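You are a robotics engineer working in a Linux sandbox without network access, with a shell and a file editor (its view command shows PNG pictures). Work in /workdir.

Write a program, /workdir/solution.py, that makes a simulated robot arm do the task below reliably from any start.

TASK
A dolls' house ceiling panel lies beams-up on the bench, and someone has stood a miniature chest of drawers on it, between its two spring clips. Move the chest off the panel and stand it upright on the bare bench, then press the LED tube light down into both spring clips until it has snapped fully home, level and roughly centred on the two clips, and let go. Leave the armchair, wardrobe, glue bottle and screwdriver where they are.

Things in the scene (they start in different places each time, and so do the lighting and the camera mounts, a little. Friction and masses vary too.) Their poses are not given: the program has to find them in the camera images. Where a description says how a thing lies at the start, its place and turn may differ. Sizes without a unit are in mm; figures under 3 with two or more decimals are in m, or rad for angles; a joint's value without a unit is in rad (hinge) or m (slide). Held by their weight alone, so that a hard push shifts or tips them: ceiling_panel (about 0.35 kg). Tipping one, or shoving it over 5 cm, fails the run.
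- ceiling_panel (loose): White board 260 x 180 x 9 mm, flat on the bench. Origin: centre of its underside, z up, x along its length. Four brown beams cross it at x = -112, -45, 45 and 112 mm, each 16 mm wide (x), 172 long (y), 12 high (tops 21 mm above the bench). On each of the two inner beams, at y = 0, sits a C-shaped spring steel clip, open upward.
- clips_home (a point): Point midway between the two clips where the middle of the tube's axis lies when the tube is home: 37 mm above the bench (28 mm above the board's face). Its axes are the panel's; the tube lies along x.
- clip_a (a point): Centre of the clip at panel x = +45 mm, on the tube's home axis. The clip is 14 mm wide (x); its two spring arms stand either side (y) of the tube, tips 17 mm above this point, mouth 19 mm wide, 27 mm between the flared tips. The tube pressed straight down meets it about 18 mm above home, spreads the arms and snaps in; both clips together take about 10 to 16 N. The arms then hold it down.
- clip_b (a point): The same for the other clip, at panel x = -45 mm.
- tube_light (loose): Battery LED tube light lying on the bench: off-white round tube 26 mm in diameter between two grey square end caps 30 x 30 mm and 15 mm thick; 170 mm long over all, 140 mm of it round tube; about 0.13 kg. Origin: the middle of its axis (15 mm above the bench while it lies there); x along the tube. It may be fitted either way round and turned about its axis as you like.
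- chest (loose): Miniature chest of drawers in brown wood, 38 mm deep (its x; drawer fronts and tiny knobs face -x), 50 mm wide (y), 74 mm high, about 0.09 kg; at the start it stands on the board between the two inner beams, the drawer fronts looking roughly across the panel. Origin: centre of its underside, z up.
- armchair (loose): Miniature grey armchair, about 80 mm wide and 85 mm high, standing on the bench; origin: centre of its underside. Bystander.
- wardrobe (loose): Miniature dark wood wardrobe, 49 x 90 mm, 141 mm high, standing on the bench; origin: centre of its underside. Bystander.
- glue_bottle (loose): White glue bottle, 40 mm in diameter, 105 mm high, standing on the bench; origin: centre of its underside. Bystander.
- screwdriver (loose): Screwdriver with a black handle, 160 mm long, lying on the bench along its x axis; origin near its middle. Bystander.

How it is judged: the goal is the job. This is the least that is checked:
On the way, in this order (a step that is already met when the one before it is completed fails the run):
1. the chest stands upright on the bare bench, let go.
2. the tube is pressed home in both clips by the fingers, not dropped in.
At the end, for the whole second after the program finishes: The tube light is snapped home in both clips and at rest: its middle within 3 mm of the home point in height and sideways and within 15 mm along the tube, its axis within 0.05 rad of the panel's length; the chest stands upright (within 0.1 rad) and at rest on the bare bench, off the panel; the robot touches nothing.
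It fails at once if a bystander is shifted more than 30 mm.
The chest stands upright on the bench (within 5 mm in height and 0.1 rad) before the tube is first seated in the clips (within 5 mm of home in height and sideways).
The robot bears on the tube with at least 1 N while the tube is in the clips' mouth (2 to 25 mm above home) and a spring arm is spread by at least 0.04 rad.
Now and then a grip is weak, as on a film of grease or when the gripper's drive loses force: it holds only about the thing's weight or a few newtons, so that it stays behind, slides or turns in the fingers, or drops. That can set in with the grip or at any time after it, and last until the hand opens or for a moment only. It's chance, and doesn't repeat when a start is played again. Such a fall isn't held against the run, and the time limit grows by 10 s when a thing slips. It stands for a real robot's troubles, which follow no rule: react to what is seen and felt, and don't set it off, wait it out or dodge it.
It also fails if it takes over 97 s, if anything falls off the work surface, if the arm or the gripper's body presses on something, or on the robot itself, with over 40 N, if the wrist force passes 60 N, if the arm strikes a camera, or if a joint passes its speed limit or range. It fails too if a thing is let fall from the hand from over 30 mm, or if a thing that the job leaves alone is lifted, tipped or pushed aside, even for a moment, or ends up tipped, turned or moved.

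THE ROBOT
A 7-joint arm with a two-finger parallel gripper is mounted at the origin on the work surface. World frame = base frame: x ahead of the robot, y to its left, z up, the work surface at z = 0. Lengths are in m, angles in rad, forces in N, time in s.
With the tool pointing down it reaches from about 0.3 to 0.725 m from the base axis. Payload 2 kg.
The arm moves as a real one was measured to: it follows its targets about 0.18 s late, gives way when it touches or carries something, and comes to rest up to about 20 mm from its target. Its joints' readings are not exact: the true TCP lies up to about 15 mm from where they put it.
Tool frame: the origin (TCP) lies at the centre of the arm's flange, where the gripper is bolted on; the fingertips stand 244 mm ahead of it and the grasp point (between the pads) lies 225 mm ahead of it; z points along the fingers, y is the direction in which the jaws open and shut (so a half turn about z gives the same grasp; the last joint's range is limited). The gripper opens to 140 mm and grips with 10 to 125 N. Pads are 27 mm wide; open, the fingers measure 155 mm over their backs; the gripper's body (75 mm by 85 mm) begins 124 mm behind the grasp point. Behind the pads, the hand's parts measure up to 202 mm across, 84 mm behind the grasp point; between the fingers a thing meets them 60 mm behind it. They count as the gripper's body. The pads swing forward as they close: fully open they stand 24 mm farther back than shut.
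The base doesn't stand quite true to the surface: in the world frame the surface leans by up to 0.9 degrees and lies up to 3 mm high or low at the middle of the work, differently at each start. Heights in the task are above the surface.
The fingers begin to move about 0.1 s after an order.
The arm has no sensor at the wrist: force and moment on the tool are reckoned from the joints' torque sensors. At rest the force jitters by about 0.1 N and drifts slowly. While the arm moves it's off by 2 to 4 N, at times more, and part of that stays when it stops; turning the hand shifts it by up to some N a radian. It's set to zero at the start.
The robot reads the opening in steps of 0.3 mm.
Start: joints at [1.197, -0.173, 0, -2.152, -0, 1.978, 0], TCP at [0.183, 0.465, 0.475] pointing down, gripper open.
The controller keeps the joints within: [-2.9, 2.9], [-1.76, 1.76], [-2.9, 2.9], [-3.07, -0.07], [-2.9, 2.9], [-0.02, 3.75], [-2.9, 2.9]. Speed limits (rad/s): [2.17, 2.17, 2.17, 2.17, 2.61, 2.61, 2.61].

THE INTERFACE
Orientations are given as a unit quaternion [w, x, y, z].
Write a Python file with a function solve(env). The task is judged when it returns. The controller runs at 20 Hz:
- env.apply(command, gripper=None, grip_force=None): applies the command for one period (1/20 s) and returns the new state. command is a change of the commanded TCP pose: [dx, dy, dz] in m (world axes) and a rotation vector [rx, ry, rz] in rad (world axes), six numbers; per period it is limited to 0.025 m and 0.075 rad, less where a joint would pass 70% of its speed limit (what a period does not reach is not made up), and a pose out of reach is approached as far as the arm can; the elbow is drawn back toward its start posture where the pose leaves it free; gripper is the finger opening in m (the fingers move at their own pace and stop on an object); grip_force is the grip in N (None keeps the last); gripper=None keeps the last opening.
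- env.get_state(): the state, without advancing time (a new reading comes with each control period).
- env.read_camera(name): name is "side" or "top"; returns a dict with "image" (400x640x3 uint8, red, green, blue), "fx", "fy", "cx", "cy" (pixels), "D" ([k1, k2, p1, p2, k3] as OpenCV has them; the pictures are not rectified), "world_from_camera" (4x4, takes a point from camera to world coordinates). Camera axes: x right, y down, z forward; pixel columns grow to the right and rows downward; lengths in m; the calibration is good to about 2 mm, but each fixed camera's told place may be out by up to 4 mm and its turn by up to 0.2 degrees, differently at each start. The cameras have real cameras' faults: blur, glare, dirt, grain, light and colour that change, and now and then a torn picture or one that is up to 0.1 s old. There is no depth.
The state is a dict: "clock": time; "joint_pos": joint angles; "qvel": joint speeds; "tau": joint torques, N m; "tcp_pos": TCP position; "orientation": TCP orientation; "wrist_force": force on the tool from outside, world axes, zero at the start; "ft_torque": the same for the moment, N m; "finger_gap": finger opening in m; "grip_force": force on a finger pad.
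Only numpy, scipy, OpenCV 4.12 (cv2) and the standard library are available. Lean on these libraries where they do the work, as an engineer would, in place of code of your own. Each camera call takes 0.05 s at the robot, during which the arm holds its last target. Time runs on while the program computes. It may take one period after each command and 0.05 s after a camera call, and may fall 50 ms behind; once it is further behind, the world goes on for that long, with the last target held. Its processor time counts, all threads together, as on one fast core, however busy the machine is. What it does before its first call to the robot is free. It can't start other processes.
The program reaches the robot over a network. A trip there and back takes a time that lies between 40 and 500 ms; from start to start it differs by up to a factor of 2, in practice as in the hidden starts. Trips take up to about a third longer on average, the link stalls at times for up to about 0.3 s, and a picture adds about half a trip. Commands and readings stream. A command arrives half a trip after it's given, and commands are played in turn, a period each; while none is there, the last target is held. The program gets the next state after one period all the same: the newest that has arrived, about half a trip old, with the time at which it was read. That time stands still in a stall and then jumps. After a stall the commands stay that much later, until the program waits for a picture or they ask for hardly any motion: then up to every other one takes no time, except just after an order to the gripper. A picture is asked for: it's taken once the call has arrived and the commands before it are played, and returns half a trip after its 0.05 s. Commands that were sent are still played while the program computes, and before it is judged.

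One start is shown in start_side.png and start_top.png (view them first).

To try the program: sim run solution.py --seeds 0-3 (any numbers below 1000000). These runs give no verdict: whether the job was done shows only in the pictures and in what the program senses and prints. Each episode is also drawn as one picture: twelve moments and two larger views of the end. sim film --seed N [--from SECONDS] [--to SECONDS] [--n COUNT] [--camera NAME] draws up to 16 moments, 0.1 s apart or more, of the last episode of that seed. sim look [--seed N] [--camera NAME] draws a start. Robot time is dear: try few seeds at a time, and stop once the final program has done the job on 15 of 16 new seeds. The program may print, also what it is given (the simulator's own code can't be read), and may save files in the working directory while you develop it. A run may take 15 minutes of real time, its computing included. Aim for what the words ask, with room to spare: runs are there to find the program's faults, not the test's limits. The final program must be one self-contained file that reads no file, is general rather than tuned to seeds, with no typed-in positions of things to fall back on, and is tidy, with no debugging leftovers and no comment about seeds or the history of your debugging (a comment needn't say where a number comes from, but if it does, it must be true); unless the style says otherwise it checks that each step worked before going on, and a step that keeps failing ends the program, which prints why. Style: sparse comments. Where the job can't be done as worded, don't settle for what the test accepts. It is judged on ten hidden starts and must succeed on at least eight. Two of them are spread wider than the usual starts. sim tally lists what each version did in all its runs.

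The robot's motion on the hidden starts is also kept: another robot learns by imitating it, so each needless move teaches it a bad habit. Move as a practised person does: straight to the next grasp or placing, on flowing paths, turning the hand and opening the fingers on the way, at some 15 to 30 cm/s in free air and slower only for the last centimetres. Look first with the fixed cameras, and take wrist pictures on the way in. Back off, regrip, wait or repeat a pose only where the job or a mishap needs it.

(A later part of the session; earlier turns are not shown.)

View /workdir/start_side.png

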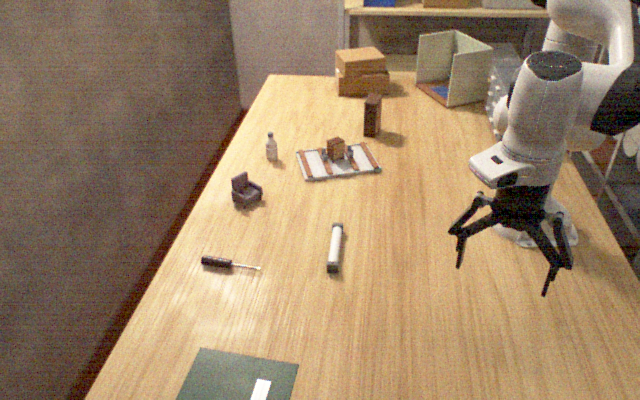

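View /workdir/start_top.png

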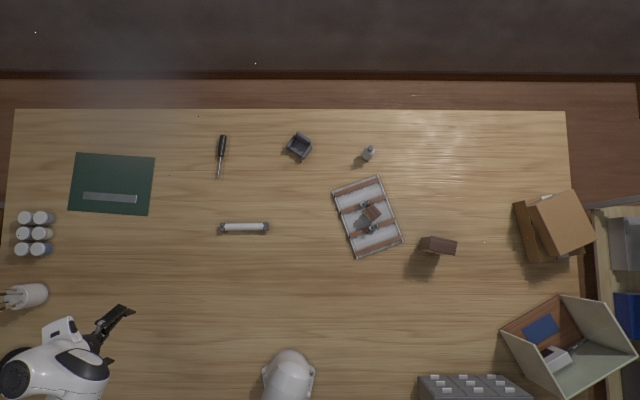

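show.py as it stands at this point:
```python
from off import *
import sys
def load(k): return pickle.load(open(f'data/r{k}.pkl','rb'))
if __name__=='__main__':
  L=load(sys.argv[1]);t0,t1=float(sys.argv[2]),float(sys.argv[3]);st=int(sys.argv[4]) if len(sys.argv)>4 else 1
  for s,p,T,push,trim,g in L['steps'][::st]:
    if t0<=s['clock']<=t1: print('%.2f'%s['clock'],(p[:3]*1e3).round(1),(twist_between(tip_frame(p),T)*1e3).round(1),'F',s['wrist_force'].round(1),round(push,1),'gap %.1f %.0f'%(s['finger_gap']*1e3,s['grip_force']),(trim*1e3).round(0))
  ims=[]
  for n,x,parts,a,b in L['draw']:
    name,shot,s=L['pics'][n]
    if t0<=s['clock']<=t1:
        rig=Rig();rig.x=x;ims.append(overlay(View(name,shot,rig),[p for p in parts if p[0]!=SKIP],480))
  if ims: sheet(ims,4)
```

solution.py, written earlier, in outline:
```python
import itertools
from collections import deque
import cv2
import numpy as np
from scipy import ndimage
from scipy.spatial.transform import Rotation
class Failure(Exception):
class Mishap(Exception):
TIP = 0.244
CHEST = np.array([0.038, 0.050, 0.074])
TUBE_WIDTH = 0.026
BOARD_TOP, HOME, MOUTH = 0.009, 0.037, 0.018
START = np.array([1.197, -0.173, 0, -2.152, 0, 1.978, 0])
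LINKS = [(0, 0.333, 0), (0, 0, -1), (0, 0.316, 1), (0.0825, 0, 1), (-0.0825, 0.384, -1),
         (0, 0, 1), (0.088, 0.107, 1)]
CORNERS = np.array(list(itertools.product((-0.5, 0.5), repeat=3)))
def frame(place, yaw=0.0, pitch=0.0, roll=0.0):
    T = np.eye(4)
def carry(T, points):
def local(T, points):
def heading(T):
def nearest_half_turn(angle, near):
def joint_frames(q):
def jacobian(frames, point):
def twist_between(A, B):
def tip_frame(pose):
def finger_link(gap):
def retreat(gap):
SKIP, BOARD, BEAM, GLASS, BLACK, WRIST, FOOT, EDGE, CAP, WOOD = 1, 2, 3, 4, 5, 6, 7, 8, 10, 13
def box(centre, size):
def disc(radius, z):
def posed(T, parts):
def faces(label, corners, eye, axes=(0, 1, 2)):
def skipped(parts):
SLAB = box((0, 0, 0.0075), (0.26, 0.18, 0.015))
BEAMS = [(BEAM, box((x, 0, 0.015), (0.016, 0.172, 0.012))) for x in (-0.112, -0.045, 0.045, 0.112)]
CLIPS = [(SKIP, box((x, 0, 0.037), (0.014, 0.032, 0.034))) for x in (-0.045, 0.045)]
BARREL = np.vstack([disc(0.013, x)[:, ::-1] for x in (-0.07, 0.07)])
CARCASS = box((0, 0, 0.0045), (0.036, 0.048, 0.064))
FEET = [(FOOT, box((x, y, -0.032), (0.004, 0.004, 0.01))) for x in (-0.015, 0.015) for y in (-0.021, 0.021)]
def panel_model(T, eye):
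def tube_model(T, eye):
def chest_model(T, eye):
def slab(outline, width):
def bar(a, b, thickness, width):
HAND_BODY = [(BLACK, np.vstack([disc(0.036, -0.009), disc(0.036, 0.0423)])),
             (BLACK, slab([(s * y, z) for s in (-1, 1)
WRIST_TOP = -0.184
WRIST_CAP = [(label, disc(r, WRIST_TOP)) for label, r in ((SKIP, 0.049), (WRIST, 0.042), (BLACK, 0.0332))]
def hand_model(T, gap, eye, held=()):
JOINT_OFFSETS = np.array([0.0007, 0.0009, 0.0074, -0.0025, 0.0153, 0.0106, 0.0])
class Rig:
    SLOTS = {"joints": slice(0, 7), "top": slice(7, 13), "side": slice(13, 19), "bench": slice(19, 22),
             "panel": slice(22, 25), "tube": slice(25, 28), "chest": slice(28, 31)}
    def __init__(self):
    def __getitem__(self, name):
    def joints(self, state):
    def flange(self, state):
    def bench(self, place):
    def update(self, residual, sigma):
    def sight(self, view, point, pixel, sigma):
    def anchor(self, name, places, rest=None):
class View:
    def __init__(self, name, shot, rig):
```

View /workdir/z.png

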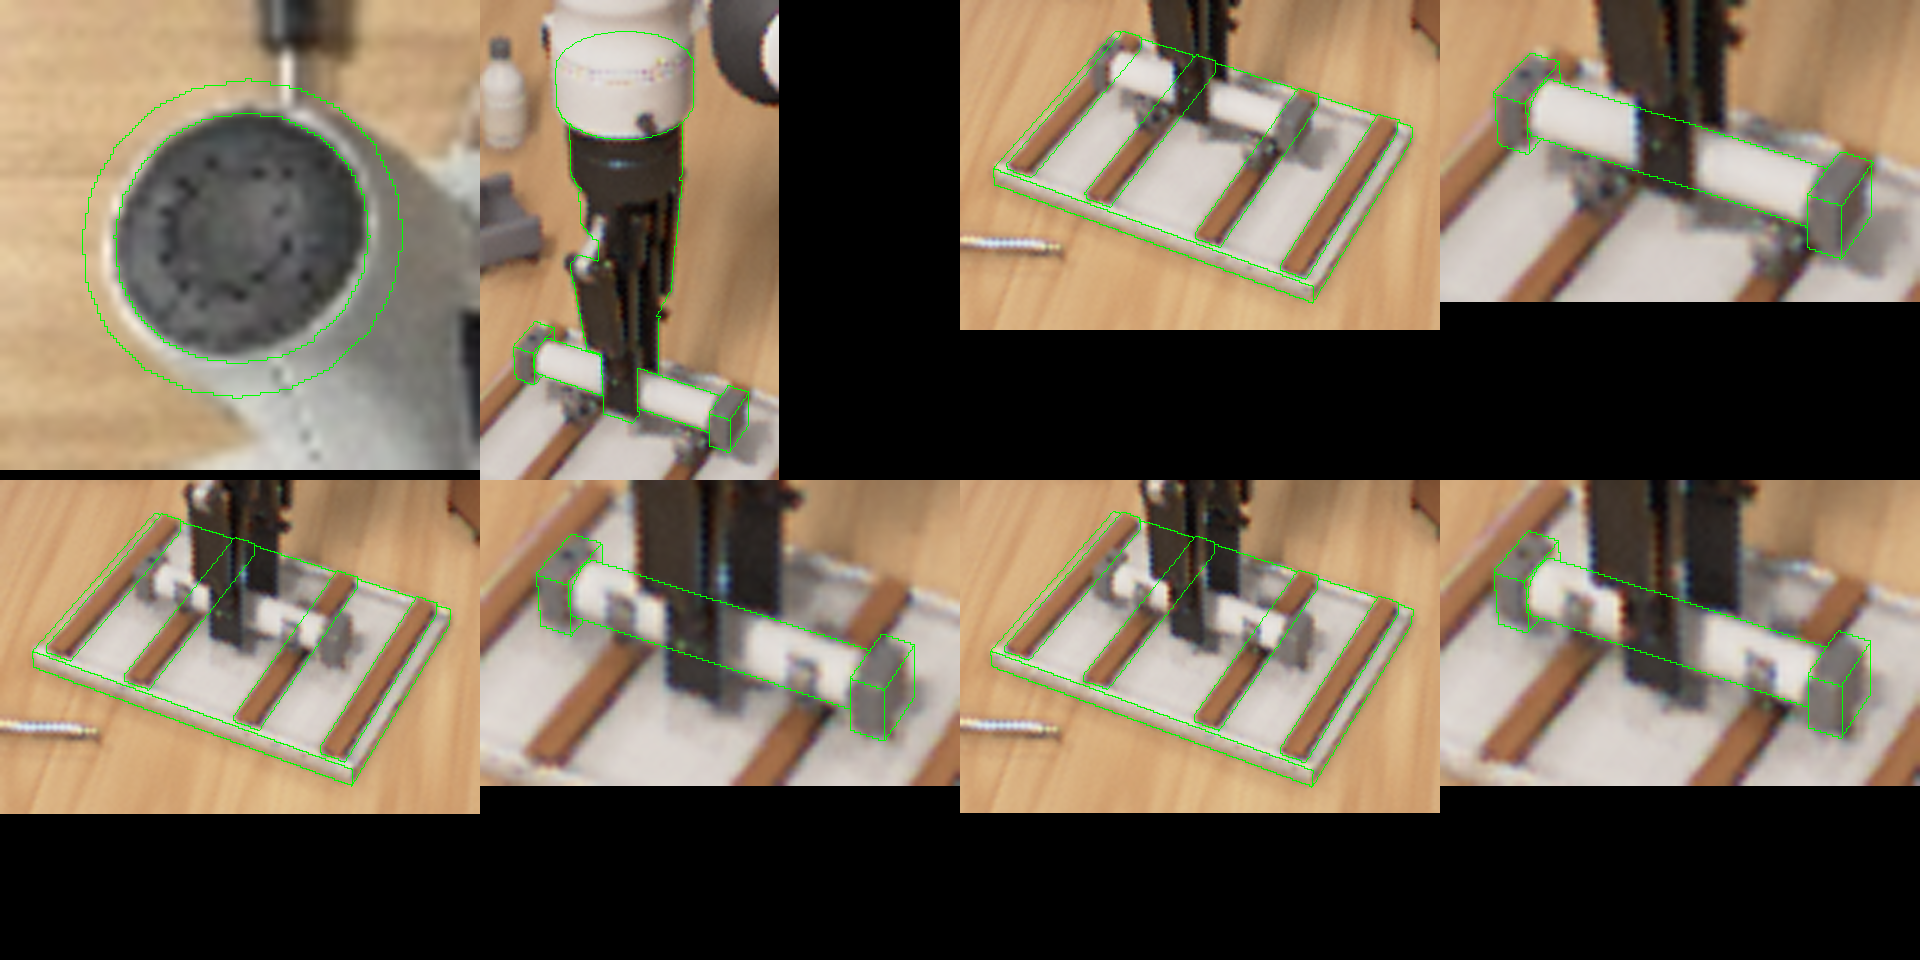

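```bash
cd /workdir; cat > plant.py <<'E'
from show import *
import solution as S
MASS=[4.97,.65,3.23,3.59,1.23,1.67,1.8];COM=[(0,0,-.05),(0,-.03,0),(.0275,.039,-.0665),(-.053,.104,.027),(-.012,.041,-.038),(.06,-.014,-.01),(0,0,.02)];IN=[.01,.02,.03,.025,.03,.004,.01]
class Env:
    def __init__(s,delay=2,arm=.15,fs=1,ds=1):
        s.q=START.copy();s.v=np.zeros(7);s.qc=START.copy();s.T=joint_frames(START)[-1];s.t=0;s.buf=deque([s.qc]*delay);s.arm=arm;s.fs=fs;s.ds=ds
        for _ in range(10):s.apply(np.zeros(6))
    def get_state(s): return dict(clock=s.t,joint_pos=s.q.copy(),wrist_force=np.zeros(3),finger_gap=.05,grip_force=0)
    def apply(s,m,**k):
        s.T=displaced(s.T,m);q=s.qc.copy()
        for i in range(2):
            F=joint_frames(q);J=jacobian(F,F[-1,:3,3]);P=np.linalg.pinv(J);q=q+P@twist_between(F[-1],s.T)+(i==0)*.02*(np.eye(7)-P@J)@(START-q)
        s.qc=q;s.buf.append(q);qc=s.buf.popleft()
        F=joint_frames(s.q);J=jacobian(F,F[-1,:3,3]);M=np.eye(7)*s.arm
        for i in range(7):
            Ji=jacobian(F,carry(F[i],COM[i]));Ji[:,i+1:]=0;M+=MASS[i]*Ji[:3].T@Ji[:3]+IN[i]*Ji[3:].T@Ji[3:]
        K=S.JOINT_SPRINGS+J.T@S.HAND_SPRINGS@J;D=s.ds*(np.diag([4,6,5,5,3,2,1.])+J.T@np.diag([37,37,37,2,2,2.])@J)
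        fr=s.fs*np.array([.45,.95,.45,1,.75,.5,.48]);b=np.array([0,-1.35,-.15,1.3,0,-.2,0]);h=.005
        for _ in range(10):
            s.v=np.linalg.solve(M+h*D+h*np.diag(fr/np.sqrt(s.v**2+.004**2)),M@s.v+h*(K@(qc-s.q)-b));s.q=s.q+h*s.v
        s.t+=.05;return s.get_state()
if __name__=='__main__':
  L=load(41393);st=[x for x in L['steps'] if x[0]['clock']<12.2]
  for kw in [dict(delay=d,arm=a,ds=ds) for d in(1,2,3) for a in(.1,.3) for ds in(1,1.2)]:
    rig=Rig();rig.x=L['scene'][0].copy();a=Arm(Env(**kw),rig);E=[]
    for s,p,T,*_ in st: a.step(p);E.append(twist_between(T,a.tip()))
    print(kw,(np.sqrt(np.mean(np.square(E),0))*1e3).round(1))
E
OMP_NUM_THREADS=1 python3 plant.py
```

```text
{'delay': 1, 'arm': 0.1, 'ds': 1} [15.3 25.1 13.3  8.7  6.6 91.5]
{'delay': 1, 'arm': 0.1, 'ds': 1.2} [12.8 22.1 11.3  9.3  5.8 78.8]
{'delay': 1, 'arm': 0.3, 'ds': 1} [15.1 25.3 13.1  8.3  5.9 91.5]
{'delay': 1, 'arm': 0.3, 'ds': 1.2} [12.5 22.3 11.2  9.2  5.1 78.3]
{'delay': 2, 'arm': 0.1, 'ds': 1} [ 9.8 18.1  9.2  8.5  5.3 64.8]
{'delay': 2, 'arm': 0.1, 'ds': 1.2} [ 7.3 15.2  7.4  9.3  4.8 52.6]
{'delay': 2, 'arm': 0.3, 'ds': 1} [ 9.5 18.2  9.1  8.4  5.6 64.5]
{'delay': 2, 'arm': 0.3, 'ds': 1.2} [ 7.1 15.3  7.3  9.4  5.2 52. ]
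{'delay': 3, 'arm': 0.1, 'ds': 1} [ 4.3 11.3  5.5  8.4  4.6 39.7]
{'delay': 3, 'arm': 0.1, 'ds': 1.2} [ 2.7  8.7  4.1  9.6  4.6 29.5]
{'delay': 3, 'arm': 0.3, 'ds': 1} [ 4.2 11.5  5.7  8.4  5.6 39.6]
{'delay': 3, 'arm': 0.3, 'ds': 1.2} [ 2.5  8.8  4.1  9.7  5.5 29.2]
```

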